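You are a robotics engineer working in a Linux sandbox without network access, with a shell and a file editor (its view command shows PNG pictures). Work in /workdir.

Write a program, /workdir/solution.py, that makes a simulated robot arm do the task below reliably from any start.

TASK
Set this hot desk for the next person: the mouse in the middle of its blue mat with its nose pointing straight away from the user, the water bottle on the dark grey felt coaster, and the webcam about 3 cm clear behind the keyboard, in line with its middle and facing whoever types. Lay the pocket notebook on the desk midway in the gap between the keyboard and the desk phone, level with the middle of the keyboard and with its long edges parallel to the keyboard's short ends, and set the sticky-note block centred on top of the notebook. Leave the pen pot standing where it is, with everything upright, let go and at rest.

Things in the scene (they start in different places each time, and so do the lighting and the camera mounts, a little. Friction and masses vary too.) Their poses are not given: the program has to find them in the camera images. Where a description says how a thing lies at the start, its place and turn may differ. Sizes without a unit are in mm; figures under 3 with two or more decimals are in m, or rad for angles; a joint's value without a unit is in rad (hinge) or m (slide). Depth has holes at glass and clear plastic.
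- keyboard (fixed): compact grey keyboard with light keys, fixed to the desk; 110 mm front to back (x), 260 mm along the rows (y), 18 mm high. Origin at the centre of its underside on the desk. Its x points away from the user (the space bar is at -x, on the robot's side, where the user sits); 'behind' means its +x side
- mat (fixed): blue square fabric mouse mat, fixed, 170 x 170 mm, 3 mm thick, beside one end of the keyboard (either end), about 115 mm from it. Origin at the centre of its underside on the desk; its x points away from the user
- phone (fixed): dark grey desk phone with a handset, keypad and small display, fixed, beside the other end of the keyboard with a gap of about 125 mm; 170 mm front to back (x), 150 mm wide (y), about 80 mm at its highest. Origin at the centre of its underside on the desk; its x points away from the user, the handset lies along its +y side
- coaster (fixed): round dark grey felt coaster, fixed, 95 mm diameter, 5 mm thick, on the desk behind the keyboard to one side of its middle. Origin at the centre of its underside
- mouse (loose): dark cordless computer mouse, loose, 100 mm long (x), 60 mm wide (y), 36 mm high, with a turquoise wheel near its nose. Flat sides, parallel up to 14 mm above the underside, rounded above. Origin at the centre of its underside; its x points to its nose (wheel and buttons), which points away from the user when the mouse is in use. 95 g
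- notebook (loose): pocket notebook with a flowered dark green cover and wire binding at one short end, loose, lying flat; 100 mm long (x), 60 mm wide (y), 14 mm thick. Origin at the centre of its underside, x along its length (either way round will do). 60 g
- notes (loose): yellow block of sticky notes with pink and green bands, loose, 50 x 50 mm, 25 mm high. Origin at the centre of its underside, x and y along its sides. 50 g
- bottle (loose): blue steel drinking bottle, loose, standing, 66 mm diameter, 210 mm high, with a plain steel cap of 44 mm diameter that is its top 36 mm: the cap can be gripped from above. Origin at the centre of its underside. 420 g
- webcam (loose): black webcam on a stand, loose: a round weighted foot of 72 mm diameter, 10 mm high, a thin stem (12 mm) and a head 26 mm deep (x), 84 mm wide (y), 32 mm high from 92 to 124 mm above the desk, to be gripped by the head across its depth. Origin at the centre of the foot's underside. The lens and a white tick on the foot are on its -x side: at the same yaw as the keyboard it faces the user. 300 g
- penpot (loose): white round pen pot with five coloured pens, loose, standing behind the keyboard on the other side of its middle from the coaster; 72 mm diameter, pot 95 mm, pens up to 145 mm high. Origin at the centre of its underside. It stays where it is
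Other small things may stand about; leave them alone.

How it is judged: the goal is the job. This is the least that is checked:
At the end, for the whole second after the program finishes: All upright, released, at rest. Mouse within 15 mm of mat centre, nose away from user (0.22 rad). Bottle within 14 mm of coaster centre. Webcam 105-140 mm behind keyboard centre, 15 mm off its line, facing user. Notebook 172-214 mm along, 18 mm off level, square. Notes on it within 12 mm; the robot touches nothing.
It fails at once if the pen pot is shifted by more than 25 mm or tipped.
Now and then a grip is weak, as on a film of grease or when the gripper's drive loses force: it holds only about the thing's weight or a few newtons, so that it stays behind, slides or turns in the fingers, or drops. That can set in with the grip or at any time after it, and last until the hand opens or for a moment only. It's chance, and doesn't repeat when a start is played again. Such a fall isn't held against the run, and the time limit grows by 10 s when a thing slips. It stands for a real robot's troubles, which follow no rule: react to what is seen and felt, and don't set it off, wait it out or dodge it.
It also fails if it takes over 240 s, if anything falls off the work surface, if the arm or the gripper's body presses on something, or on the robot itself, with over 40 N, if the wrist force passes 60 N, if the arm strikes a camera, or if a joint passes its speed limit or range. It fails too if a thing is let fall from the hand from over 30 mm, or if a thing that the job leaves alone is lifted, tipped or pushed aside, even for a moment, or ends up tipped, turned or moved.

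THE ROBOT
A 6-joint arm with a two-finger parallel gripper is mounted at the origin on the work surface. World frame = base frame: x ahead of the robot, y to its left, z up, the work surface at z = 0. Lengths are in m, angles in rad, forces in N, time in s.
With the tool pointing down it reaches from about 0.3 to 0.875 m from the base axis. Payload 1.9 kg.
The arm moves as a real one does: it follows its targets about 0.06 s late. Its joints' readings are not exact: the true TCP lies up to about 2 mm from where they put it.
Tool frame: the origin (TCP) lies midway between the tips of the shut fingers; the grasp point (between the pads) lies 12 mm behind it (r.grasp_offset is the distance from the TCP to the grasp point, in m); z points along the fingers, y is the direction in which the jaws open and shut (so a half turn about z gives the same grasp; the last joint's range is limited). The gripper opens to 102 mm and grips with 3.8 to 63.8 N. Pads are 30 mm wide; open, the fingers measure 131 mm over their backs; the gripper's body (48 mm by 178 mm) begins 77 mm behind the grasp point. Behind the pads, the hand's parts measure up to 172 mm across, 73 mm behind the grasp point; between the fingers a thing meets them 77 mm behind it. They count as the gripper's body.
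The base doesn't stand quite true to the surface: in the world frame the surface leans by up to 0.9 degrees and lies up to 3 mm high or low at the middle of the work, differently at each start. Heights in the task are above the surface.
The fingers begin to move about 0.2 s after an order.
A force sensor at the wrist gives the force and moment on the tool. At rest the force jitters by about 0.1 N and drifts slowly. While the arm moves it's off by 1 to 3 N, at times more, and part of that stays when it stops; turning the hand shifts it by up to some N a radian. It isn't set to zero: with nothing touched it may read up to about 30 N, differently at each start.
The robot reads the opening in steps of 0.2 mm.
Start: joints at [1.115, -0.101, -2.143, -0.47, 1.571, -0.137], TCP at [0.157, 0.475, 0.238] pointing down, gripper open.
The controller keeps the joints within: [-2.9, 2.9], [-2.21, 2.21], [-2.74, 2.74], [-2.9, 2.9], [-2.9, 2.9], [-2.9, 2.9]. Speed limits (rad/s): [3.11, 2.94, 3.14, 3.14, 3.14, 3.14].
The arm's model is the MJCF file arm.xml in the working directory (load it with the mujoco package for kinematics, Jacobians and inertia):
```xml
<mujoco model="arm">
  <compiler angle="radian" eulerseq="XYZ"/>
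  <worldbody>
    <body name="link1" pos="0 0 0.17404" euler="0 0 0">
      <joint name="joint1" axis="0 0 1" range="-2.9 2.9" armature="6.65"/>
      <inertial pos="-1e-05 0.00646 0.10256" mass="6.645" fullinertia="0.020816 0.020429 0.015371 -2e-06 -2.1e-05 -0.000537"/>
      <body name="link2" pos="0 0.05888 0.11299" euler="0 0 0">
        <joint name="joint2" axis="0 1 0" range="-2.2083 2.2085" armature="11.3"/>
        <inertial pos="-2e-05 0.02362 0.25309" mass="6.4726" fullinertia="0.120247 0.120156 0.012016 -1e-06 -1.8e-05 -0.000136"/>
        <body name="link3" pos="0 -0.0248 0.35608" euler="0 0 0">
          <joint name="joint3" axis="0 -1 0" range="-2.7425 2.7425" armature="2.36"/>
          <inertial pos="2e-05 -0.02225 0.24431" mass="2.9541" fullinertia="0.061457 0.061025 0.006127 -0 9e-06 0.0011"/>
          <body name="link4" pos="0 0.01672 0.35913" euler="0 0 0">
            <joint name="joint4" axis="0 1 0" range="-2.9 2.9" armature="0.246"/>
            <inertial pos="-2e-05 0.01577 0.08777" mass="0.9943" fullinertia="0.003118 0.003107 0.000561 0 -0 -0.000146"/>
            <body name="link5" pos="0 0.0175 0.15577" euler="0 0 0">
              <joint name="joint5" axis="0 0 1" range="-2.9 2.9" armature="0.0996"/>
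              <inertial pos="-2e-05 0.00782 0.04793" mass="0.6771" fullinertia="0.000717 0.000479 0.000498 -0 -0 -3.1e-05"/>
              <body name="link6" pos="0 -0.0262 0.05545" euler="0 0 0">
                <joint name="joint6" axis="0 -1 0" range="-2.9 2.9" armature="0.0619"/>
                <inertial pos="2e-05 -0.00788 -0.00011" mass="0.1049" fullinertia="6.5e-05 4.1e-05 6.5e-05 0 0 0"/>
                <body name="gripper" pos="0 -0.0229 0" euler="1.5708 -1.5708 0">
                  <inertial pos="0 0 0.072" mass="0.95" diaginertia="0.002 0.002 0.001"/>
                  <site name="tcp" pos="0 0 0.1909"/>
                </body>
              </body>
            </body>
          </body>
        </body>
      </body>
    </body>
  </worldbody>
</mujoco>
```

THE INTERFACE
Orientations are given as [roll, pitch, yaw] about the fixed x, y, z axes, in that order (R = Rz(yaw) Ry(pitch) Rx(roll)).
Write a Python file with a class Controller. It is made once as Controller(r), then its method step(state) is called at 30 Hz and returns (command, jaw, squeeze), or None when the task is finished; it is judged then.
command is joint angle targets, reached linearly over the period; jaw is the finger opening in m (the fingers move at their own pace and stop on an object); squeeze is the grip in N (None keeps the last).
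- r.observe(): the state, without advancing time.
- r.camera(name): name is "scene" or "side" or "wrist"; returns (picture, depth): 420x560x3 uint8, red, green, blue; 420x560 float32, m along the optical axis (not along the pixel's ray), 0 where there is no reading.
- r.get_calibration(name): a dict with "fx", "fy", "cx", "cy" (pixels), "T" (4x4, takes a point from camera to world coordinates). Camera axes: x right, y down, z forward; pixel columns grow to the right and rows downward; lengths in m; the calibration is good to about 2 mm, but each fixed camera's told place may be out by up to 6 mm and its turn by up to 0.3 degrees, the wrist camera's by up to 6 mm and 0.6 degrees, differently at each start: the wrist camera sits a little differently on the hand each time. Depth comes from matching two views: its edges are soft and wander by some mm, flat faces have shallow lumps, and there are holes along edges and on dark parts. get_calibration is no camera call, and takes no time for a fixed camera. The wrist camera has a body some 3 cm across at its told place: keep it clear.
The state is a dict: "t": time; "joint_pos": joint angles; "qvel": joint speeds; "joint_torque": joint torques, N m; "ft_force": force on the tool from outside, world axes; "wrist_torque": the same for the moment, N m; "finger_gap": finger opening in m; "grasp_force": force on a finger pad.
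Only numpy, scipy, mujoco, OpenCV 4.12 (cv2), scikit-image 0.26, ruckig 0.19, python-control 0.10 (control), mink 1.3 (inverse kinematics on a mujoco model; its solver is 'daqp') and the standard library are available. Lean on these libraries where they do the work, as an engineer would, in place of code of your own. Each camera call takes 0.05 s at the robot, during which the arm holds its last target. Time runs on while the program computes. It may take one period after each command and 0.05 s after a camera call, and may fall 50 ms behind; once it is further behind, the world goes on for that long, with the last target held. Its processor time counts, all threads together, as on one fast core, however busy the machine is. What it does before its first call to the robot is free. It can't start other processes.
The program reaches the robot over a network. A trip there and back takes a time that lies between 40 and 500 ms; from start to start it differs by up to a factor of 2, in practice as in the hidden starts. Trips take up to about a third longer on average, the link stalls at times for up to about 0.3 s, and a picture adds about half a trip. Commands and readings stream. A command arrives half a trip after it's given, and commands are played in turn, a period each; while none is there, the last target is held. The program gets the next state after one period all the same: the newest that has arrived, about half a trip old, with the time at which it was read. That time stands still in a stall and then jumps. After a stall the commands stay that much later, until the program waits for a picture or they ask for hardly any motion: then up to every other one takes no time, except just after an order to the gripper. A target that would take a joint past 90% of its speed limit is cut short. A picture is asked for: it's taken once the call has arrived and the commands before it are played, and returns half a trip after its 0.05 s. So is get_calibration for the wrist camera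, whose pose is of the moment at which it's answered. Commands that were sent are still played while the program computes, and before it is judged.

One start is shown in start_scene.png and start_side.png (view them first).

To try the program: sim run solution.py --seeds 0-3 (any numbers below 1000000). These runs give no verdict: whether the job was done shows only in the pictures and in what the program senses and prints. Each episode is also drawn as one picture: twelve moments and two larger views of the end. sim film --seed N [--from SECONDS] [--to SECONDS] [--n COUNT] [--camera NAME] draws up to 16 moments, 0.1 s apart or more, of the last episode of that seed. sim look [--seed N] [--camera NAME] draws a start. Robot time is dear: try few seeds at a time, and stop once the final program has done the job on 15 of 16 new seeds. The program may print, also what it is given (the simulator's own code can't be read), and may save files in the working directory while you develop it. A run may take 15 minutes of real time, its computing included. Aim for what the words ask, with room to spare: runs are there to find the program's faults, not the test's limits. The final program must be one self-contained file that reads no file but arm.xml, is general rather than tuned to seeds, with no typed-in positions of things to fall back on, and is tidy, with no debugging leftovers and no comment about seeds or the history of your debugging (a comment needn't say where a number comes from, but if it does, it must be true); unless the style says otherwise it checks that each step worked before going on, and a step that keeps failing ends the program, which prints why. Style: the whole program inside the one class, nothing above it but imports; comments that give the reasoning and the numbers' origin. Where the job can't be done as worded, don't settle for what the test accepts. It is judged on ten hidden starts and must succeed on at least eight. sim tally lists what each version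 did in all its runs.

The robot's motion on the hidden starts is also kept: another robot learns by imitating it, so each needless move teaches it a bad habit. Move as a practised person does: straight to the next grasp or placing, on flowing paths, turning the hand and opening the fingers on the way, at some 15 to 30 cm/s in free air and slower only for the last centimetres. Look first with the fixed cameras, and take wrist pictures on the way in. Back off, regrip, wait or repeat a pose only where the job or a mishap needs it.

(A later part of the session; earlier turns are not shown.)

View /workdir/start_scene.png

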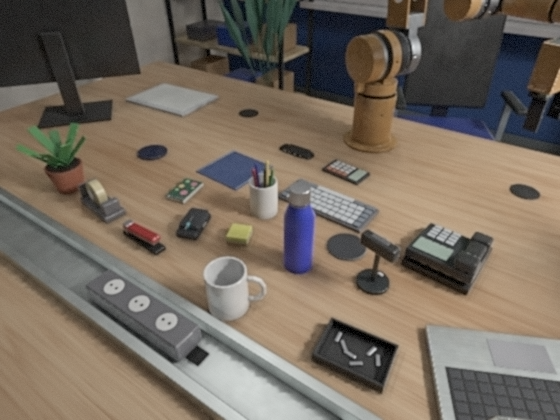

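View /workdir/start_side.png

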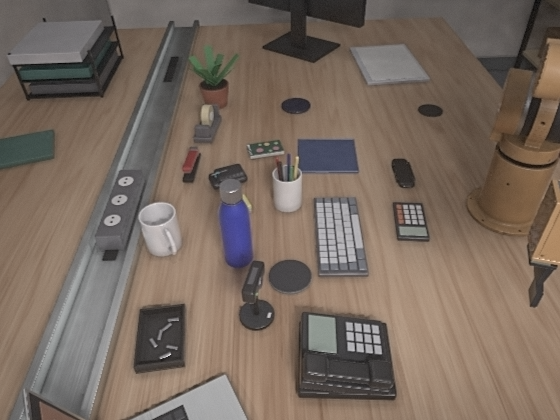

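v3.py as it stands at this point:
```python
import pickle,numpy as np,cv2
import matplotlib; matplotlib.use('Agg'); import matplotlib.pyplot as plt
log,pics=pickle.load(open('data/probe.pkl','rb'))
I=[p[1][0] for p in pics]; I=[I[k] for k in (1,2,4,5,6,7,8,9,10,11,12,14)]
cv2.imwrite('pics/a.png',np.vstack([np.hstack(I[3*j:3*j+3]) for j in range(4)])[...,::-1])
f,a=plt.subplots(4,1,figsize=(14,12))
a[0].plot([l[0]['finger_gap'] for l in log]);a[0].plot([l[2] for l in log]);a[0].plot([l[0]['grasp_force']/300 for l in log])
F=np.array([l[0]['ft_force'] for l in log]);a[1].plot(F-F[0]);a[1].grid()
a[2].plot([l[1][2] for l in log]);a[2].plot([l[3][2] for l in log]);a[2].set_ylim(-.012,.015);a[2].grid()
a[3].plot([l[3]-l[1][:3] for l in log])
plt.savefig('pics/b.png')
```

```bash
cd /workdir; cat > solution.py <<'E'
import itertools
from collections import namedtuple

import cv2
import mink
import mujoco
import numpy as np
from scipy.ndimage import convolve1d
from scipy.optimize import minimize
from scipy.spatial import ConvexHull
from scipy.spatial.transform import Rotation
from scipy.special import expit


class Controller:
    """Sets the hot desk with five top-down pick-and-place moves.

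    The fixed cameras give the layout, and from it the order of the moves. Each move
    takes three wrist pictures: above the thing (where exactly is it?), above its place
    (where exactly is that, and has the thing slid in the fingers?) and as the fingers
    open (does it stand right?). Heights come from these pictures and not from touch:
    the arm is stiff (28 N/mm, measured against the desk), so over the delayed link
    even a creeping touch comes close to the force limit.

    All geometry is in the desk frame: the world frame turned so that the desk is level.
    A pose, of the TCP or of a thing's origin, is (x, y, z, yaw). The job is written as
    a generator that yields once for each control period.
    """

    class Failure(Exception):
        """A step that cannot be made to work; it ends the program."""

    # Points with z above the desk, their colour classes, and the trust put in the view.
    View = namedtuple("View", "points colours weight")
    # What a thing looks like from above: an outline (a radius, or two half sides) filled
    # with points of a colour class within a band of heights; and its overall height.
    Shape = namedtuple("Shape", "outline colour band height")
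    # Width between the pads; height of the fingertips above the thing's underside; squeeze;
    # hand yaws relative to the thing and equally good yaws of the thing, in quarter turns;
    # and how far off its middle it may be gripped to keep the hand clear of a neighbour.
    Grip = namedtuple("Grip", "width height squeeze turns symmetry leeway")

    # Sizes are the task's. Bottle and webcam are known by the part that is gripped.
    SHAPES = {
        "keyboard": Shape((0.055, 0.130), "any", (0.009, 0.028), 0.018),
        "mat": Shape((0.085, 0.085), "blue", (-0.008, 0.011), 0.003),
        "phone": Shape((0.085, 0.075), "any", (0.022, 0.090), 0.080),
        "coaster": Shape((0.0475,), "dark", (-0.004, 0.012), 0.005),
        "penpot": Shape((0.036,), "any", (0.045, 0.150), 0.145),
        "bottle": Shape((0.022,), "any", (0.183, 0.222), 0.210),
        "webcam": Shape((0.013, 0.042), "plain", (0.104, 0.134), 0.124),
        "notes": Shape((0.025, 0.025), "yellow", (0.015, 0.034), 0.025),
        "notebook": Shape((0.050, 0.030), "flowered", (0.007, 0.021), 0.014),
        "mouse": Shape((0.050, 0.030), "plain", (0.011, 0.044), 0.036),
    }
    # Low things are gripped with the tips 3 mm or more off the desk. The squeezes carry
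    # the weight several times over, yet let a thing that meets the desk early slide in the
    # fingers before the wrist is overloaded.
    GRIPS = {
        "bottle": Grip(0.044, 0.187, 18.0, tuple(np.arange(0, 4, 1 / 3)), None, 0.0),
        "webcam": Grip(0.026, 0.101, 16.0, (1, 3), (0,), 0.0),
        "notes": Grip(0.050, 0.007, 10.0, (0, 1, 2, 3), (0, 1, 2, 3), 0.008),
        "notebook": Grip(0.060, 0.003, 14.0, (0, 2), (0, 2), 0.018),
        "mouse": Grip(0.060, 0.003, 14.0, (0, 2), (0,), 0.014),
    }

    RATE = 30
    QUARTER = np.pi / 2
    FULL_OPENING = 0.102
    REACH = (0.31, 0.86)                  # just inside the stated reach
    WRIST_RANGE = 2.75                    # the last joint's 2.9 rad, less room to correct
    FREE_SPEED, CARRY_SPEED, VERTICAL_SPEED, LANDING_SPEED = 0.28, 0.22, 0.18, 0.05
    TURN_SPEED = 1.4                      # under half the last joint's speed limit
    MARGIN = 0.02                         # for the fixed cameras' error and rounded corners
    FINGER_ROOM = 0.024                   # opening beyond the thing's width
    LOOK_HEIGHT = 0.055                   # tips above a thing: all of it is then in view
    # Things are carried low, so that one that slips lands upright, but higher than the
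    # 23 mm by which the fingers overlap the tall ones, so that it is not dragged over.
    CARRY_HEIGHT = 0.036
    RELEASE_HEIGHT = 0.0012               # about the error of the wrist camera's heights
    BUMP_FORCE = 14.0                     # well above the sensor's error in motion
    PLACE_TOLERANCE = (0.008, 0.10)       # m and rad; beyond them a thing is set again
    MIN_SCORE = 0.3                       # share of an outline that must be seen filled
    ATTEMPTS = 5

    def __init__(self, r):
        self.robot = r
        self.arm = mink.Configuration(mujoco.MjModel.from_xml_path("arm.xml"))
        self.reach_task = mink.FrameTask("tcp", "site", position_cost=1.0, orientation_cost=1.0)
        self.state = None
        self.joints = None                # the last command, and the pose that it stands for
        self.pose = None
        self.jaw, self.squeeze = self.FULL_OPENING, 15.0
        self.to_desk = np.eye(4)
        self.desk_z = 0.0                 # where the arm meets the desk, by the last wrist picture
        self.wrist_lens = None
        self.wrist_mount = None
        self.views = []
        self.things = {}                  # name: pose
        self.clutter = np.empty((0, 4))   # whatever else stands about, as posts
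        self.job = self.set_desk()

    def step(self, state):
        self.state = state
        try:
            next(self.job)
        except StopIteration:
            return None
        except self.Failure as why:
            print(f"Stopped: {why}")
            return None
        return self.joints, self.jaw, self.squeeze

    # ------------------------------------------------------------------ the job

    def set_desk(self):
        yield from self.survey()
        todo = set(self.GRIPS)
        attempts = dict.fromkeys(todo, 0)
        while todo:
            name = self.choose_next(todo)
            while trouble := (yield from self.put_in_place(name)):
                print(f"{name}: {trouble}")
                attempts[name] += 1
                if attempts[name] == self.ATTEMPTS:
                    yield from self.withdraw()
                    raise self.Failure(f"the {name} is not in place after {self.ATTEMPTS} tries")
            todo.remove(name)
        yield from self.withdraw()
        print("The desk is set.")

    def survey(self):
        """Finds the desk, the named things and the clutter."""
        self.joints = np.array(self.state["joint_pos"])
        shots = self.shoot_fixed()
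        # Each camera is up to 0.3 degrees out, the desk up to 0.9: take their mean normal.
        normal = sum(self.fit_desk(*self.unproject(*shot))[0] for shot in shots)
        self.to_desk[:3, :3] = self.levelling(normal)
        self.pose = self.measured_pose()
        self.add_fixed_views(shots)
        self.calibrate_wrist()
        self.find_missing()
        # Only the tall things can hide another from both cameras: look behind them from above.
        for tall in ("bottle", "penpot", "webcam"):
            if len(self.things) < len(self.SHAPES) and tall in self.things:
                x, y = self.things[tall][:2]
                height = self.SHAPES["bottle"].height + 2 * self.LOOK_HEIGHT
                yield from self.travel(np.array([x, y, height, self.bearing(x, y)]))
                self.look_wrist()
                self.find_missing()
        if missing := [name for name in self.SHAPES if name not in self.things]:
            raise self.Failure(f"cannot find the {', '.join(missing)}")

    def put_in_place(self, name):
        """One try at moving a thing. Returns what went wrong, or None."""
        if not (yield from self.approach(name)):
            return "not found standing where it was expected"
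        if self.is_in_place(name):
            return None
        trouble = yield from self.pick(name)
        if trouble:
            yield from self.open_fingers(name)
            return trouble
        return (yield from self.place(name))

    def approach(self, name):
        """Brings the open hand above the thing and measures it. Returns whether it is there."""
        self.jaw = self.opening(name)
        above = self.choose_grasp(name)[0]
        above[2] = self.things[name][2] + self.SHAPES[name].height + self.LOOK_HEIGHT
        above[2] = max(above[2], self.floor(above[None], self.hand(self.jaw), self.obstacles())[0])
        yield from self.travel(above)
        view = self.look_wrist()
        found = self.locate(name, [view], self.things[name], 0.12)
        if found is None:
            views = [view] + self.add_fixed_views(self.shoot_fixed())
            elsewhere = self.locate(name, views)
            if elsewhere is not None:
                self.things[name] = elsewhere
            return False
        self.things[name] = found
        return True

    def pick(self, name):
        grip = self.GRIPS[name]
        grasp = self.choose_grasp(name)[0]
        if self.clearance(grasp[None], self.hand(self.jaw), self.obstacles(name))[0] < 0:
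            return "no room for the hand"
        if trouble := (yield from self.travel(grasp, landing=True)):
            return trouble
        # The fingers have stopped once they have left the open position and three
        # readings in a row agree; 2.5 s covers the slowest link.
        opening, self.jaw, self.squeeze = self.jaw, 0.0, grip.squeeze
        gaps = {}
        for _ in range(int(2.5 * self.RATE)):
            yield
            gaps[self.state["t"]] = self.state["finger_gap"]
            recent = list(gaps.values())[-3:]
            if len(recent) == 3 and recent[-1] < opening - 0.004 and np.ptp(recent) < 0.0005:
                break
        if abs(self.state["finger_gap"] - grip.width) > 0.006:
            return f"the fingers stopped at {1000 * self.state['finger_gap']:.0f} mm"
        return None

    def place(self, name):
        """Carries the gripped thing to its place, lets go and checks the result."""
        hold = self.relative(self.things[name], self.pose)
        # The jaws have centred the thing and squared it up.
        hold[1], hold[3] = 0.0, np.round(hold[3] / self.QUARTER) * self.QUARTER
        top_before = self.top_line(name, self.views[-1], self.things[name], self.pose[3])

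        releases = self.release_poses(name, hold)
        cost = self.crowding(releases, name, self.obstacles(name))
        hover = releases[np.argmin(cost + 0.1 * abs(releases[:, 3] - self.pose[3]))]
        hover[2] += self.CARRY_HEIGHT
        trouble = yield from self.travel(hover, load=(name, hold))
        if not trouble:
            view = self.look_wrist()
            self.refine_place(name, view)
            sag = self.check_hold(name, view, hold, top_before)
            releases = self.release_poses(name, hold)
            release = releases[np.argmin(abs(releases[:, 3] - self.pose[3]))]
            release[2] += self.RELEASE_HEIGHT + sag
            trouble = yield from self.glide([self.pose, release], self.VERTICAL_SPEED, True, (name, hold))
        yield from self.open_fingers(name)
        if trouble:
            self.things[name][2] = 0.0
            return trouble

        view = self.look_wrist()
        if self.state["finger_gap"] < self.GRIPS[name].width + 0.004:
            raise self.Failure("the fingers do not open")
        found = self.locate(name, [view], self.goal(name), 0.03)
        if found is None:
            return "not seen standing after its release"
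        self.things[name] = found
        return None if self.is_in_place(name) else "it came to rest off its place"

    def check_hold(self, name, view, hold, top_before):
        """Updates hold if the thing has slid along the pads; returns how much lower it hangs."""
        expected = self.compose(self.pose, hold)
        top_now = self.top_line(name, view, expected, self.pose[3])
        if top_before is None or top_now is None:
            return 0.0
        slope, rise = top_now - top_before
        expected[2] += rise
        seen = self.locate(name, [view], expected, 0.03)
        if seen is not None and abs(self.relative(seen, self.pose)[0] - hold[0]) > 0.003:
            hold[0] = self.relative(seen, self.pose)[0]
        # Turned in the fingers, it lands on one end first and settles when let go.
        return max(abs(slope) * max(self.footprint(name)) - rise, 0.0)

    def open_fingers(self, name):
        """Waits out the fingers' 0.2 s delay and their stroke."""
        self.jaw = self.opening(name)
        for _ in range(int(0.4 * self.RATE)):
            yield

    def withdraw(self):
        clear = self.floor(self.pose[None], self.hand(self.jaw), self.obstacles())[0]
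        above = self.pose.copy()
        above[2] = max(above[2], clear + self.LOOK_HEIGHT)
        yield from self.glide([self.pose, above], self.VERTICAL_SPEED)

    # ------------------------------------------------------------------ goals, grasps, order

    def goal(self, name):
        things, keyboard = self.things, self.things["keyboard"]
        if name == "mouse":
            # The keyboard's long edges tell best which way is away from the user.
            return np.array([*things["mat"][:2], self.SHAPES["mat"].height, keyboard[3]])
        if name == "bottle":
            return np.array([*things["coaster"][:2], self.SHAPES["coaster"].height, 0.0])
        half_depth, half_length = self.SHAPES["keyboard"].outline
        if name == "webcam":
            # 3 cm clear between the keyboard's back and the foot, whose radius is 36 mm.
            return self.compose(keyboard, [half_depth + 0.03 + 0.036, 0, 0, 0])
        if name == "notebook":
            phone_y = self.relative(things["phone"], keyboard)[1]
            middle = (half_length + abs(phone_y) - self.SHAPES["phone"].outline[1]) / 2
            return self.compose(keyboard, [0, np.sign(phone_y) * middle, 0, 0])
        notebook = things["notebook"] if self.is_in_place("notebook", 3) else self.goal("notebook")
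        return self.compose(notebook, [0, 0, self.SHAPES["notebook"].height, 0])

    def is_in_place(self, name, slack=1):
        error = self.relative(self.things[name], self.goal(name))
        symmetry = self.GRIPS[name].symmetry
        turn = min(abs(self.wrap(error[3] - k * self.QUARTER)) for k in symmetry) if symmetry else 0
        distance, angle = slack * np.array(self.PLACE_TOLERANCE)
        return np.hypot(*error[:2]) < distance and turn < angle

    def refine_place(self, name, view):
        """Measures again what a thing's place depends on, now that the wrist has seen it."""
        marks = {"mouse": ("mat",), "bottle": ("coaster",), "webcam": ("keyboard",),
                 "notebook": ("keyboard", "phone"), "notes": ()}[name]
        for mark in marks:
            found = self.locate(mark, self.views[:2] + self.views[-2:], self.things[mark])
            if found is not None:
                self.things[mark] = found

    def opening(self, name):
        # At least 70 mm, so that the fingers do not hide the webcam's foot from the wrist.
        return max(self.GRIPS[name].width + self.FINGER_ROOM, 0.07)

    def release_poses(self, name, hold):
        """The hand poses that put a thing held at `hold` (its pose in the hand) on its goal."""
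        grip, goal = self.GRIPS[name], self.goal(name)
        hand = self.relative(np.zeros(4), hold)
        return self.within_wrist_range([self.compose(goal + [0, 0, 0, k * self.QUARTER], hand)
                                        for k in grip.symmetry or grip.turns])

    def grasp_options(self, name):
        """Every pair of grasp and release, with the effort it takes in metres of travel."""
        grip, thing = self.GRIPS[name], self.things[name]
        options = []
        for turn, shift in itertools.product(grip.turns, sorted({0.0, -grip.leeway, grip.leeway})):
            grasp = self.compose(thing + [0, 0, 0, turn * self.QUARTER], [shift, 0, grip.height, 0])
            for grasp in self.within_wrist_range([grasp]):
                for release in self.release_poses(name, self.relative(thing, grasp)):
                    turning = 0.5 * abs(grasp[3] - self.pose[3]) + abs(release[3] - grasp[3])
                    twist = abs(release[3] - self.bearing(*release[:2]))
                    options.append((grasp, release, 0.1 * turning + 0.06 * twist + 8 * abs(shift)))
        if not options:
            raise self.Failure(f"the wrist cannot turn the {name} far enough")
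        return tuple(np.array(column) for column in zip(*options))

    def crowding(self, poses, name, posts):
        """A cost in metres of travel: nothing with 25 mm around the open hand, 5 at a touch."""
        room = self.clearance(poses, self.hand(self.opening(name)), posts)
        return 5 * np.clip(1 - room / 0.025, 0, 3) ** 3

    def choose_grasp(self, name):
        grasps, releases, effort = self.grasp_options(name)
        posts = self.obstacles(name)
        best = np.argmin(effort + self.crowding(grasps, name, posts) + self.crowding(releases, name, posts))
        return grasps[best], releases[best]

    def choose_next(self, todo):
        """The first thing of the order with the least travel, crowding and lifting over others.

        The order matters: the hand is wide, and when it is down at the desk the level forearm
        is lower than the bottle's cap.
        """
        names = sorted(todo)
        goals = {name: self.goal(name) for name in names}
        standing = self.obstacles(*names)
        effort, hindrance = {}, {}
        for name in names:
            grasps, releases, effort[name] = self.grasp_options(name)
            ends = np.vstack([grasps, releases])
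            effort[name] += self.crowding(ends, name, standing).reshape(2, -1).sum(0)
            easiest = np.argmin(effort[name])
            carry = np.linspace(grasps[easiest], releases[easiest], 15)
            loaded = self.hand(self.GRIPS[name].width, (name, self.relative(self.things[name], carry[0])))
            for other, moved in itertools.product(todo - {name}, (False, True)):
                posts = self.posts(other, goals[other] if moved else self.things[other])
                lift = max(self.floor(carry, loaded, posts).max() - carry[0, 2], 0)
                crowding = self.crowding(ends, name, posts).reshape(2, -1).sum(0)
                hindrance[name, other, moved] = crowding + self.lift_cost(name) * lift

        def cost(order):
            total, at = 0.0, self.pose
            for i, name in enumerate(order):
                others = sum(hindrance[name, other, j < i] for j, other in enumerate(order) if j != i)
                total += np.min(effort[name] + others) + np.linalg.norm((self.things[name] - at)[:2])
                at = goals[name]
            return total

        orders = [order for order in itertools.permutations(names)
                  if "notes" not in order or "notebook" not in order[order.index("notes"):]]
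        return min(orders, key=cost)[0]

    @staticmethod
    def lift_cost(name):
        """Metres of detour worth a metre less of height: a tall thing topples if it falls on another."""
        return 8.0 if name in ("bottle", "webcam") else 3.0

    # ------------------------------------------------------------------ keeping clear

    def footprint(self, name):
        """The outline of a thing's widest part (the webcam's head sweeps just beyond its foot)."""
        return {"bottle": (0.033,), "webcam": (0.042,)}.get(name, self.SHAPES[name].outline)

    def posts(self, name, pose):
        """A thing as upright posts: rows of x, y, top and radius."""
        outline, top = self.footprint(name), pose[2] + self.SHAPES[name].height
        if len(outline) == 1:
            return np.array([[*pose[:2], top, outline[0]]])
        sides = [np.linspace(-half, half, int(half / 0.01) + 2) for half in outline]
        xy = np.stack(np.meshgrid(*sides), -1).reshape(-1, 2) @ self.turn(pose[3]).T + pose[:2]
        return np.column_stack([xy, np.full(len(xy), top), np.zeros(len(xy))])

    def obstacles(self, *but):
        return np.vstack([self.clutter] + [self.posts(name, pose) for name, pose in self.things.items()
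                                           if name not in (*but, "mat", "coaster")])

    def hand(self, opening, load=None):
        """The moving parts as boxes: centre along x, outline, underside above the TCP, and
        whether x is the tool's or the forearm's."""
        parts = [(0.0, (0.015, opening / 2 + 0.015), 0.0, "tool"),       # fingers, as stated
                 (0.0, (0.024, 0.089), 0.084, "tool"),                   # body, as stated
                 (0.062, (0.040, 0.024), 0.150, "tool"),                 # camera, round its told place
                 # Wrist and level forearm: 0.21 m long and 0.24 m up by arm.xml, some 0.1 m thick.
                 (-0.105, (0.155, 0.055), 0.190, "forearm")]
        if load:
            name, hold = load
            parts.append((hold[0], self.footprint(name), hold[2], "tool"))
        return parts

    def separations(self, poses, parts, posts):
        """For each part: its level distance from each post at each pose, and the TCP height
        at which it would graze each post's top."""
        low, high = poses[:, :2].min(0), poses[:, :2].max(0)
        away = np.linalg.norm(posts[:, :2] - np.clip(posts[:, :2], low, high), axis=1) - posts[:, 3]
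        for centre, outline, underside, frame in parts:
            near = posts[(away < abs(centre) + np.linalg.norm(outline) + 2 * self.MARGIN)
                         & (posts[:, 2] > underside - 2 * self.MARGIN)]
            yaw = poses[:, 3] if frame == "tool" else self.bearing(poses[:, 0], poses[:, 1])
            cos, sin = np.cos(yaw)[:, None], np.sin(yaw)[:, None]
            dx, dy = near[:, 0] - poses[:, :1], near[:, 1] - poses[:, 1:2]
            distance = self.outside(outline, cos * dx + sin * dy - centre, cos * dy - sin * dx)
            yield distance - near[:, 3], near[:, 2] - underside

    def floor(self, poses, parts, posts):
        """The lowest TCP height at each pose that keeps the margin all round."""
        return np.max([np.where(distance < self.MARGIN, graze + self.MARGIN, 0).max(1, initial=0)
                       for distance, graze in self.separations(poses, parts, posts)], 0)

    def clearance(self, poses, parts, posts):
        return np.min([np.maximum(distance, poses[:, 2:3] - graze).min(1, initial=1)
                       for distance, graze in self.separations(poses, parts, posts)], 0)

    # ------------------------------------------------------------------ motion

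    def travel(self, end, landing=False, load=None):
        """Moves to a pose by the curve that best trades length against height."""
        start = self.pose
        if load:
            parts, posts = self.hand(self.GRIPS[load[0]].width, load), self.obstacles(load[0])
            lowest, lift_cost = start[2] + self.CARRY_HEIGHT, self.lift_cost(load[0])
        else:
            parts, posts = self.hand(max(self.jaw, self.state["finger_gap"])), self.obstacles()
            lowest, lift_cost = start[2], 1.0
        chord = (end - start)[:2]
        length = np.linalg.norm(chord)
        s = np.linspace(0, 1, 6 + int(length / 0.02 + abs(end[3] - start[3]) / 0.2))
        sideways = self.turn(self.QUARTER) @ chord / max(length, 0.25)
        bends = (0, -0.08, 0.08, -0.18, 0.18) if length > 0.05 else (0,)

        best_cost, path = np.inf, None
        for early, late in itertools.product(bends, repeat=2):
            # A cubic Bezier curve whose inner control points are moved sideways.
            curve = start + np.outer(s, end - start)
            curve[:, :2] += np.outer(3 * s * (1 - s) * (early * (1 - s) + late * s), sideways)
            cost = np.linalg.norm(np.diff(curve[:, :2], axis=0), axis=1).sum() + 0.1 * abs(early - late)
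            if cost > best_cost or (path is not None and not self.in_reach(*curve[:, :2].T).all()):
                continue
            curve[:, 2] = self.floor(curve, parts, posts)
            heights = curve[:, 2] if load else np.maximum(curve[:, 2], start[2] + s * (end[2] - start[2]))
            lift = np.maximum(heights - min(start[2], end[2]), 0)
            cost += lift_cost * (lift.max() + lift.mean())
            if cost < best_cost:
                best_cost, path = cost, curve

        # One arch over everything on the way: the upper convex hull of the floor.
        path[0, 2], path[-1, 2] = max(path[0, 2], lowest), max(path[-1, 2], end[2])
        hull = ConvexHull(np.vstack([np.column_stack([s, path[:, 2]]), [[0, -1], [1, -1]]]))
        ridge = np.sort(hull.vertices[hull.vertices < len(s)])
        path[:, 2] = np.interp(s, s[ridge], path[ridge, 2])
        speed = self.CARRY_SPEED if load else self.FREE_SPEED
        return (yield from self.glide([start, *path, end], speed, landing, load))

    def glide(self, corners, speed, landing=False, load=None):
        """Flows through the poses, watching the wrist force and the grip. Returns any trouble."""
        corners = np.array(corners)
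        if landing:
            last_bit = np.clip(corners[-2, 2] - corners[-1, 2], 0, 0.012)
            corners = np.insert(corners, -1, corners[-1] + [0, 0, last_bit, 0], axis=0)
        legs = np.diff(corners, axis=0)
        durations = np.max([np.linalg.norm(legs[:, :3], axis=1) / speed,
                            abs(legs[:, 2]) / self.VERTICAL_SPEED, abs(legs[:, 3]) / self.TURN_SPEED], 0)
        if landing:
            durations[-1] = last_bit / self.LANDING_SPEED
        times = np.append(0, np.cumsum(durations))
        # A half-second window rounds the corners and holds accelerations to about 1 m/s^2.
        window = np.hanning(17)[1:-1]
        ticks = np.arange(-6, np.ceil(times[-1] * self.RATE) + 8) / self.RATE
        track = np.column_stack([np.interp(ticks, times, axis) for axis in corners.T])
        track = convolve1d(track, window / window.sum(), axis=0, mode="nearest")

        force = np.array(self.state["ft_force"])
        for i, pose in enumerate(track):
            yield self.command(pose)
            if load and self.state["finger_gap"] < self.GRIPS[load[0]].width - 0.008:
                self.things[load[0]] = self.compose(self.measured_pose(), load[1])
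                self.jaw = self.opening(load[0])
                for tick in i + np.cumsum(np.linspace(1, 0, 9)[1:-1]):     # brake along the track
                    yield self.command([np.interp(tick, np.arange(len(track)), axis) for axis in track.T])
                return "it slipped out of the fingers"
            if np.linalg.norm(self.state["ft_force"] - force) > self.BUMP_FORCE and landing:
                # The commands are ahead of the readings: go back to just above the touch.
                for back in np.linspace(pose, self.measured_pose() + [0, 0, 0.001, 0], 10):
                    yield self.command(back)
                if not load:
                    return "the hand bumped into something"
                break
        if load:
            self.things[load[0]] = self.compose(self.pose, load[1])
        return None

    def command(self, pose):
        self.pose = np.array(pose)
        tool = np.eye(4)
        tool[:3, :3] = Rotation.from_euler("xyz", [np.pi, 0, pose[3]]).as_matrix()
        tool[:3, 3] = self.pose[:3] + [0, 0, self.desk_z]
        self.reach_task.set_target(mink.SE3.from_matrix(self.to_desk.T @ tool))
        self.arm.update(self.joints)
        for _ in range(2):
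            self.arm.integrate_inplace(mink.solve_ik(self.arm, [self.reach_task], 1.0, "daqp", 1e-5), 1.0)
        self.joints = self.arm.q

    def measured_tool(self):
        self.arm.update(np.array(self.state["joint_pos"]))
        return self.to_desk @ self.arm.get_transform_frame_to_world("tcp", "site").as_matrix()

    def measured_pose(self):
        tool, joints = self.measured_tool(), self.state["joint_pos"]
        # With the tool pointing down, only the first and the last joint turn it.
        return np.array([*tool[:2, 3], tool[2, 3] - self.desk_z, joints[0] - joints[5]])

    @staticmethod
    def bearing(x, y):
        """The first joint's angle; the arm's sideways offsets in arm.xml add up to 68.3 mm."""
        return np.arctan2(y, x) - np.arcsin(0.0683 / np.maximum(np.hypot(x, y), 0.1))

    def in_reach(self, x, y):
        return (np.hypot(x, y) > self.REACH[0]) & (np.hypot(x, y) < self.REACH[1])

    def within_wrist_range(self, poses):
        """The poses that the last joint can turn to, with their yaws unwrapped to match."""
        poses = np.array(poses)
        bearing = self.bearing(poses[:, 0], poses[:, 1])
        twist = self.wrap(poses[:, 3] - bearing)
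        poses[:, 3] = bearing + twist
        return poses[abs(twist) < self.WRIST_RANGE]

    # ------------------------------------------------------------------ cameras

    def shoot_fixed(self):
        shots = []
        for camera in ("scene", "side"):
            lens = self.robot.get_calibration(camera)
            shots.append((*self.robot.camera(camera), lens, np.array(lens["T"])))
        return shots

    def add_fixed_views(self, shots):
        for picture, depth, lens, place in shots:
            place = self.to_desk @ place
            self.add_view(*self.unproject(picture, depth, lens, place), place[:3, 3], 0.1)
        return self.views[-len(shots):]

    def look_wrist(self):
        picture, depth = self.robot.camera("wrist")
        self.state = self.robot.observe()
        tool = self.measured_tool()
        points, colours = self.unproject(picture, depth, self.wrist_lens, tool @ self.wrist_mount, 2)
        x, y, z = ((points - tool[:3, 3]) @ tool[:3, :3]).T
        beyond_pad = abs(y) - self.state["finger_gap"] / 2
        own = (z < -0.07) & (abs(x) < 0.03) & (abs(y) < 0.095)
        own |= (z < 0.002) & (abs(x) < 0.02) & (beyond_pad > -0.002) & (beyond_pad < 0.02)
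        desk_z = self.add_view(points[~own], colours[~own], tool[:3, 3], 1.0)
        self.pose[2] += self.desk_z - desk_z
        self.desk_z = desk_z
        return self.views[-1]

    def calibrate_wrist(self):
        """Corrects the wrist camera's told place by where it sees the open fingertips."""
        picture, depth = self.robot.camera("wrist")
        lens = self.wrist_lens = self.robot.get_calibration("wrist")
        self.state = self.robot.observe()
        mount = self.wrist_mount = np.linalg.inv(self.measured_tool()) @ self.to_desk @ lens["T"]
        # The fingers are near (0.19 m at most) and dark; colour has the sharper edges.
        near = cv2.dilate(np.uint8((depth > 0) & (depth < 0.22)), np.ones((13, 13)))
        red = picture[..., 0]
        fingers = near & (red < 0.62 * np.median(red[depth > 0.3]))
        fingers = cv2.morphologyEx(fingers, cv2.MORPH_OPEN, np.ones((3, 3)))
        middle, rays = int(lens["cx"]), []
        for side, half in ((-1, fingers[:, middle - 1::-1]), (1, fingers[:, middle:])):
            rows = np.argmax(half.sum(1) > 6) + np.arange(8, 44)       # along the pad's end
            column = middle - 0.5 + side * half[rows].argmax(1).mean()
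            ray = mount[:3, :3] @ [(column - lens["cx"]) / lens["fx"], (rows.mean() - lens["cy"]) / lens["fy"], 1]
            rays.append(ray / ray[2])
        # The known opening gives the range. The point midway between those stretches of the pads
        # was measured in the tool frame from twelve starts' pictures and a touch on the desk.
        seen = mount[:3, 3] + np.mean(rays, 0) * self.state["finger_gap"] / np.linalg.norm(rays[1] - rays[0])
        correction = np.array([0.0023, 0.0, -0.0028]) - seen
        if np.linalg.norm(correction) > 0.015:
            raise self.Failure("the wrist camera does not see the fingers where they should be")
        mount[:3, 3] += correction

    @staticmethod
    def unproject(picture, depth, lens, place, stride=1):
        """Points and their colours, less those smeared across a step in depth."""
        depth = cv2.medianBlur(depth, 3)
        spread = cv2.morphologyEx(depth, cv2.MORPH_GRADIENT, np.ones((3, 3)))
        good = (depth > 0) & (spread < 0.03 * depth)
        rows, columns = (stride * index for index in np.nonzero(good[::stride, ::stride]))
        z = depth[rows, columns]
        points = np.column_stack([(columns - lens["cx"]) / lens["fx"] * z, (rows - lens["cy"]) / lens["fy"] * z, z])
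        points = points @ place[:3, :3].T + place[:3, 3]
        # Keep what lies ahead of the robot, within a hand's breadth of its reach.
        keep = (points[:, 0] > 0.2) & (np.hypot(points[:, 0], points[:, 1]) < 0.98) & (abs(points[:, 2]) < 0.3)
        return points[keep], picture[rows[keep], columns[keep]].astype(np.float32)

    def fit_desk(self, points, colours):
        """The desk's normal, a point on it and its colour, from the wood-coloured points."""
        wood = np.flatnonzero((colours[:, 0] > 1.2 * colours[:, 2]) & (abs(points[:, 2]) < 0.03))
        if len(wood) < 200:
            raise self.Failure("a camera does not see the desk")
        wood = wood[::1 + len(wood) // 4000]
        basis, z = np.column_stack([points[wood, :2], np.ones(len(wood))]), points[wood, 2]
        plane = np.array([0, 0, np.median(z)])
        for _ in range(5):
            error = abs(z - basis @ plane)
            flat = error <= 3 * np.median(error)
            plane = np.linalg.lstsq(basis[flat], z[flat], rcond=None)[0]
        return np.array([-plane[0], -plane[1], 1]), points[wood[flat]].mean(0), np.median(colours[wood[flat]], 0)

    def add_view(self, points, colours, pivot, weight):
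        """Stores a view, levelled about the pivot on the desk that it sees; returns the desk's z."""
        normal, on_desk, wood = self.fit_desk(points, colours)
        rotation = self.levelling(normal)
        desk_z = (rotation @ (on_desk - pivot) + pivot)[2]
        points = (points - pivot) @ rotation.T + pivot - [0, 0, desk_z]
        # The desk serves as a grey card: scale the channels to give it its usual colour.
        r, g, b = (colours * np.float32([165, 132, 105] / wood)).T
        yellow = (g > 0.88 * r) & (g < 1.15 * r) & (b < 0.68 * g) & (g > 80)
        green = (g > 1.12 * r) & (g > 1.03 * b)
        blue = (b > 1.25 * r) & (b > 1.15 * g)
        red = (r > 1.5 * g) & (r > 80)
        bright = np.maximum(r, g) > 125
        classes = {"any": np.ones(len(r), bool), "blue": blue, "yellow": yellow, "flowered": green,
                   "dark": ~bright & ~blue & (r < 1.3 * b), "plain": ~yellow & ~red,
                   "turquoise": (g > 1.25 * r) & (b > 1.25 * r) & (g > 0.85 * b) & (g > 75), "brightness": b}
        self.views.append(self.View(points.astype(np.float32), classes, weight))
        return desk_z

    # ------------------------------------------------------------------ finding things

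    def find_missing(self):
        """Looks for the things not yet found, and takes all else that stands up for clutter."""
        for name in self.SHAPES:
            if name in self.things:
                continue
            if name in ("coaster", "penpot") and "keyboard" in self.things:
                # Dark discs and white pots stand elsewhere too; these are just behind the keyboard.
                spots = [self.compose(self.things["keyboard"], [0.12, y, 0, 0]) for y in (-0.12, 0.12)]
                if "coaster" in self.things:
                    spots = [max(spots, key=lambda spot: np.linalg.norm((spot - self.things["coaster"])[:2]))]
                fits = [self.match(name, self.views, spot, 0.06) for spot in spots]
                score, pose = max(fits, key=lambda fit: fit[0])
                found = pose if score > self.MIN_SCORE else None
            else:
                found = self.locate(name, self.views)
            if found is not None:
                self.things[name] = found

        points = np.vstack([view.points for view in self.views[:2]])
        # The hand, which is in these views, starts with its tips 0.238 m up.
        points = points[(points[:, 2] > 0.012) & (points[:, 2] < 0.22)]
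        for name, pose in self.things.items():
            points = points[self.beyond(name, pose, points) > self.MARGIN]
        cells, index, count = np.unique(np.round(points[:, :2] / 0.012), axis=0, return_inverse=True, return_counts=True)
        tops = np.zeros(len(cells))
        np.maximum.at(tops, index.ravel(), points[:, 2])
        self.clutter = np.column_stack([0.012 * cells, tops, np.full(len(cells), 0.003)])[count >= 4]

    def locate(self, name, views, near=None, radius=0.0):
        """A thing's pose, within the radius of a guess or else anywhere in reach; None if not seen."""
        score, pose = self.match(name, views, near, radius)
        if score < self.MIN_SCORE:
            return None
        # The outline leaves a half turn open: keep to the guess, or to x away from the robot,
        # unless the thing's own marks say otherwise.
        heading = 0.0 if near is None else near[3]
        pose[3] = heading + self.wrap(2 * (pose[3] - heading)) / 2
        if self.is_reversed(name, views, pose):
            pose[3] = self.wrap(pose[3] + np.pi)
        return pose

    def match(self, name, views, near, radius):
        """Lays the thing's outline over the evidence for it. Returns a score (1 at best) and the pose."""
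        outline = self.SHAPES[name].outline
        extent = np.linalg.norm(outline) + 0.025
        if near is None:
            near, radius, cell = np.zeros(4), self.REACH[1], 0.004
            xs, ys = np.arange(0.2, radius + 0.05, cell), np.arange(-0.7, 0.7, cell)
        else:
            cell = 0.002 if name in self.GRIPS else 0.003
            xs, ys = (np.arange(c - radius - extent, c + radius + extent, cell) for c in near[:2])
        votes, weights = self.evidence(name, views, near[2], xs, ys)
        x, y = np.meshgrid(xs, ys, indexing="ij")
        belief = votes / np.maximum(weights, 1e-6)
        filled = np.maximum(belief, 0)
        area = (np.pi * outline[0] ** 2 if len(outline) == 1 else 4 * np.prod(outline)) / cell ** 2

        def distances(dx, dy, yaw):
            return self.outside(outline, np.cos(yaw) * dx + np.sin(yaw) * dy, np.cos(yaw) * dy - np.sin(yaw) * dx)

        def rim(distance):
            """Evidence just outside the outline speaks for some larger thing."""
            return (distance > 0.008) & (distance < 0.02)

        pose = near.copy()
        if radius:
            skip = 2 if cell < 0.003 else 1
            coarse = np.s_[::skip, ::skip]
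            offsets = skip * cell * np.arange(-int(extent / cell / skip), int(extent / cell / skip) + 1)
            allowed = ((np.hypot(x - near[0], y - near[1]) < radius) & self.in_reach(x, y))[coarse]
            best = -np.inf
            for yaw in np.linspace(0, np.pi, 12, endpoint=False) if len(outline) == 2 else [0.0]:
                kernel = distances(offsets[:, None], offsets, yaw)
                scores = (cv2.filter2D(belief[coarse], -1, np.float32(kernel < 0), borderType=cv2.BORDER_CONSTANT)
                          - cv2.filter2D(filled[coarse], -1, np.float32(rim(kernel))))
                peak = np.argmax(np.where(allowed, scores, -np.inf))
                if scores.flat[peak] > best:
                    best = scores.flat[peak]
                    pose[[0, 1, 3]] = x[coarse].flat[peak], y[coarse].flat[peak], yaw

        # Refine on the cells near the edge, with the edge softened to make the fit smooth.
        edge = (abs(distances(x - pose[0], y - pose[1], pose[3])) < 0.02) & (votes != 0)
        edge_x, edge_y, edge_votes = x[edge], y[edge], votes[edge]
        guess = pose[[0, 1, 3]] * [1, 1, extent]
        fit = minimize(lambda p: -edge_votes @ expit(-distances(edge_x - p[0], edge_y - p[1], p[2] / extent) / (0.7 * cell)),
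                       guess, method="Nelder-Mead",
                       options={"initial_simplex": guess + 0.004 * np.eye(4, 3, -1), "xatol": 2e-4, "fatol": np.inf})
        pose[[0, 1, 3]] = fit.x / [1, 1, extent]
        distance = distances(x - pose[0], y - pose[1], pose[3])
        return (belief[distance < 0].sum() - filled[rim(distance)].sum()) / area, pose

    def evidence(self, name, views, base, xs, ys):
        """Top-down votes on a grid, for the thing or against it, and the weight of the views that
        saw each cell. A hidden cell gets no vote, so a partly hidden thing is not misplaced."""
        shape, cell = self.SHAPES[name], xs[1] - xs[0]
        votes, weights = np.zeros((2, len(xs), len(ys)), np.float32)
        for view in views:
            x, y, z = view.points.T
            keep = (x > xs[0]) & (x < xs[-1]) & (y > ys[0]) & (y < ys[-1]) & (z < base + shape.band[1])
            points = view.points[keep]
            i, j = np.rint((points[:, :2] - [xs[0], ys[0]]) / cell).astype(int).T
            hits = np.flatnonzero(points[:, 2] > base + shape.band[0])
            for other, pose in self.things.items():
                # What belongs to a thing already found is not this one.
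                if other not in (name, "mat", "coaster"):
                    hits = hits[(points[hits, 2] > pose[2] + self.SHAPES[other].height + 0.008)
                                | (self.beyond(other, pose, points[hits]) > 0.004)]
            seen, level, coloured = np.zeros((3, len(xs), len(ys)), np.uint8)
            seen[i, j] = 1
            level[i[hits], j[hits]] = 1
            hits = hits[view.colours[shape.colour][keep][hits]]
            coloured[i[hits], j[hits]] = 1
            if shape.colour == "flowered":
                # The flowers and the binding are all within 12 mm of the cover's green.
                coloured = level & cv2.dilate(coloured, np.ones((2 * round(0.012 / cell) + 1,) * 2))
            seen, coloured = (cv2.morphologyEx(grid, cv2.MORPH_CLOSE, np.ones((3, 3))) for grid in (seen, coloured))
            votes += view.weight * (2 * np.float32(coloured) - seen)
            weights += view.weight * np.float32(seen)
        return votes, weights

    def is_reversed(self, name, views, pose):
        """Whether the mouse's wheel is seen at its -x end, or the webcam's tick at its +x side."""
        if name not in ("mouse", "webcam"):
            return False
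        vote = 0.0
        for view in views:
            x, y = ((view.points[:, :2] - pose[:2]) @ self.turn(pose[3])).T
            z = view.points[:, 2] - pose[2]
            if name == "mouse":
                wheel = view.colours["turquoise"] & (abs(x) < 0.05) & (abs(y) < 0.012) & (z > 0.02)
                vote -= view.weight * np.clip(np.sign(x[wheel]).sum() / 4, -1, 1)
            else:
                foot = (abs(y) < 0.01) & (abs(z - 0.01) < 0.007)
                front, back = (view.colours["brightness"][foot & (abs(x - at) < 0.007)] for at in (-0.024, 0.024))
                if min(len(front), len(back)) > 3:
                    contrast = np.percentile(back, 90) - np.percentile(front, 90)
                    vote += view.weight * np.clip(contrast / 60, -1, 1)
        return vote > 0.4 * max(view.weight for view in views)

    def top_line(self, name, view, pose, yaw):
        """Slope and height of a thing's top, along a strip that runs between the fingers."""
        shape = self.SHAPES[name]
        x, y = ((view.points[:, :2] - pose[:2]) @ self.turn(yaw)).T
        z = view.points[:, 2] - pose[2] - shape.height
        strip = (abs(y) < 0.006) & (abs(z) < 0.03)
        x, z = x[strip], z[strip]
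        # Further back than 15 mm the gripper's body can hide a held thing.
        stations = np.linspace(-0.012, 0.6 * max(shape.outline), 7)
        slices = [z[abs(x - station) < 0.002] for station in stations]
        if min(map(len, slices)) < 3:
            return None
        return np.polyfit(stations, [np.median(heights) for heights in slices], 1)

    # ------------------------------------------------------------------ plane geometry

    def beyond(self, name, pose, points):
        """How far points lie outside a thing's footprint."""
        return self.outside(self.footprint(name), *((points[:, :2] - pose[:2]) @ self.turn(pose[3])).T)

    @staticmethod
    def outside(outline, x, y):
        if len(outline) == 1:
            return np.hypot(x, y) - outline[0]
        return np.maximum(abs(x) - outline[0], abs(y) - outline[1])

    def compose(self, frame, pose):
        return frame + np.append(self.turn(frame[3]) @ pose[:2], pose[2:])

    def relative(self, pose, frame):
        offset = pose - frame
        return np.append(offset[:2] @ self.turn(frame[3]), offset[2:])

    @staticmethod
    def turn(yaw):
        return np.array([[np.cos(yaw), -np.sin(yaw)], [np.sin(yaw), np.cos(yaw)]])

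    @staticmethod
    def levelling(normal):
        return Rotation.align_vectors([0, 0, 1], normal)[0].as_matrix()

    @staticmethod
    def wrap(angle):
        return (angle + np.pi) % (2 * np.pi) - np.pi
E
cat > off.py <<'E'
import os; os.environ['OMP_NUM_THREADS']=os.environ['OPENBLAS_NUM_THREADS']='1'
import pickle,sys,time,glob,numpy as np,cv2
from solution import Controller
np.set_printoptions(precision=3,suppress=True,linewidth=200)
class R:
    def __init__(s,D): s.D=D
    def camera(s,n): return s.D[n][:2]
    def get_calibration(s,n): return s.D[n][2]
    def observe(s): return s.D['st']
class C(Controller):
    def match(s,n,*a):
        r=super().match(n,*a); s.sc[n]=max(r[0],s.sc.get(n,-9)); return r
def draw(c,D):
    im=D['side'][0][...,::-1].copy();k=D['side'][2];T=np.linalg.inv(c.to_desk@k['T'])
    def px(P):
        Q=P@T[:3,:3].T+T[:3,3];return np.int32(np.round(Q[:,:2]/Q[:,2:]*k['fx']+[k['cx'],k['cy']]))
    for p in px(c.clutter[:,:3]): cv2.circle(im,tuple(map(int,p)),1,(0,0,255),-1)
    for n,p in c.things.items():
        o=c.SHAPES[n].outline
        L=[(o[0]*np.cos(a),o[0]*np.sin(a)) for a in np.linspace(0,6.28,20)] if len(o)==1 else [(0,0),(o[0],0),(o[0],o[1]),(-o[0],o[1]),(-o[0],-o[1]),(o[0],-o[1]),(o[0],0)]
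        cv2.polylines(im,[px(np.array([c.compose(p,[*l,c.SHAPES[n].height*(n not in('phone','penpot')),0])[:3] for l in L]))],False,(0,255,0))
    return im[60:,80:480]
I=[]
for f in sys.argv[1:]:
    D=pickle.load(open(f,'rb'));c=C(R(D));c.sc={};c.state=D['st'];t=time.process_time()
    try: next(c.survey()); print('NEEDS LOOK')
    except StopIteration: pass
    t1=time.process_time()-t
    print(f,'%.2f'%t1,' '.join('%s %.2f'%(k[:5],v) for k,v in c.sc.items()));I.append(draw(c,D))
    if len(c.things)==10:
        print('   ',*[c.relative(c.things[n],c.things['keyboard'])[[0,1,3][:3 if n in('mat','phone') else 2]] for n in('mat','phone','coaster','penpot')],'yaw',np.array([c.things[n][3] for n in('keyboard','mouse','webcam','notebook')]))
        todo=set(c.GRIPS);o=[]
        while todo:
            t=time.process_time();n=c.choose_next(todo);t=time.process_time()-t;g,r=c.choose_grasp(n)
            o.append('%s %s %.2f'%(n,np.int32(1000*np.minimum(.099,c.clearance(np.array([g,r]),c.hand(c.opening(n)),c.obstacles(n)))),t));c.things[n]=c.goal(n);c.pose=r;todo.remove(n)
        print('   ',*o)
I+=[I[0]*0]*(-len(I)%4)
cv2.imwrite('pics/a.png',np.vstack([np.hstack(I[j:j+4]) for j in range(0,len(I),4)]))
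E
python off.py data/s{0..11}.pkl
```

View /workdir/pics/a.png

```text
NEEDS LOOK
data/s0.pkl 0.90 keybo 0.89 mat 0.66 phone 0.74 coast 0.68 penpo 0.64 bottl 0.79 webca 0.00 notes 0.82 noteb 0.34 mouse 0.84
data/s1.pkl 0.87 keybo 0.89 mat 0.73 phone 0.81 coast 0.66 penpo 0.80 bottl 0.71 webca 0.37 notes 0.64 noteb 0.98 mouse 0.90
    [ 0.017  0.322 -0.011] [ 0.002 -0.329  0.001] [ 0.117 -0.132] [0.124 0.12 ] yaw [ 0.08   0.602  0.195 -0.267]
    webcam [87 23] 0.02 notebook [16  5] 0.02 notes [39  7] 0.01 bottle [48 68] 0.01 mouse [39 76] 0.00
data/s2.pkl 0.80 keybo 0.91 mat 0.78 phone 0.78 coast 0.78 penpo 0.65 bottl 0.37 webca 0.53 notes 0.72 noteb 0.98 mouse 0.73
    [ 0.01   0.333 -0.049] [ 0.014 -0.333  1.526] [0.122 0.125] [ 0.12  -0.129] yaw [-0.055 -0.159  0.62  -0.293]
    notebook [32 -2] 0.03 mouse [33 61] 0.02 webcam [99 68] 0.01 notes [49  7] 0.01 bottle [99 68] 0.00
data/s3.pkl 0.85 keybo 0.94 mat 0.74 phone 0.81 coast 0.65 penpo 0.77 bottl 0.71 webca 0.56 notes 0.79 noteb 0.69 mouse 0.82
    [ 0.015  0.324 -0.036] [ 0.001 -0.328 -0.002] [ 0.122 -0.119] [0.119 0.134] yaw [ 0.012  0.422  0.564 -0.407]
    notebook [16  4] 0.02 notes [42  7] 0.01 bottle [99 99] 0.01 webcam [40 36] 0.00 mouse [67 65] 0.00
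NEEDS LOOK
data/s4.pkl 0.81 keybo 0.88 mat -0.02 phone 0.77 coast 0.59 penpo 0.63 bottl 0.52 webca 0.55 notes 0.67 noteb 0.60 mouse 0.90
data/s5.pkl 0.84 keybo 0.90 mat 0.49 phone 0.91 coast 0.51 penpo 0.70 bottl 0.42 webca 0.34 notes 0.53 noteb 0.85 mouse 0.93
    [ 0.006 -0.333  1.582] [ 0.002  0.336 -0.01 ] [ 0.12  -0.119] [0.125 0.137] yaw [-0.035  0.238 -0.223  0.401]
    notebook [22  7] 0.02 webcam [19 76] 0.02 notes [63  7] 0.01 mouse [39 99] 0.00 bottle [99 68] 0.00
NEEDS LOOK
data/s6.pkl 0.84 keybo 0.86 mat 0.63 phone 0.86 coast 0.64 penpo 0.69 bottl 0.78 webca 0.15 notes 0.68 noteb 0.63 mouse 0.87
NEEDS LOOK
data/s7.pkl 0.84 keybo 0.89 mat 0.63 phone 0.76 coast 0.73 penpo 0.64 bottl 0.59 webca 0.70 notes 0.89 noteb 0.02 mouse 0.81
NEEDS LOOK
data/s8.pkl 0.84 keybo 0.90 mat 0.00 phone 0.91 coast 0.61 penpo 0.61 bottl 0.62 webca 0.14 notes 0.81 noteb 0.36 mouse 0.91
NEEDS LOOK
data/s9.pkl 0.91 keybo 0.89 mat 0.00 phone 0.87 coast 0.77 penpo 0.54 bottl 0.52 webca 0.00 notes 0.63 noteb 0.86 mouse 0.83
NEEDS LOOK
data/s10.pkl 0.88 keybo 0.91 mat 0.32 phone 0.74 coast 0.45 penpo 0.49 bottl 0.76 webca 0.47 notes 0.50 noteb 0.00 mouse 0.82
NEEDS LOOK
data/s11.pkl 0.85 keybo 0.89 mat 0.00 phone 0.82 coast 0.66 penpo 0.62 bottl 0.58 webca 0.15 notes 0.77 noteb 0.00 mouse 0.86
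```

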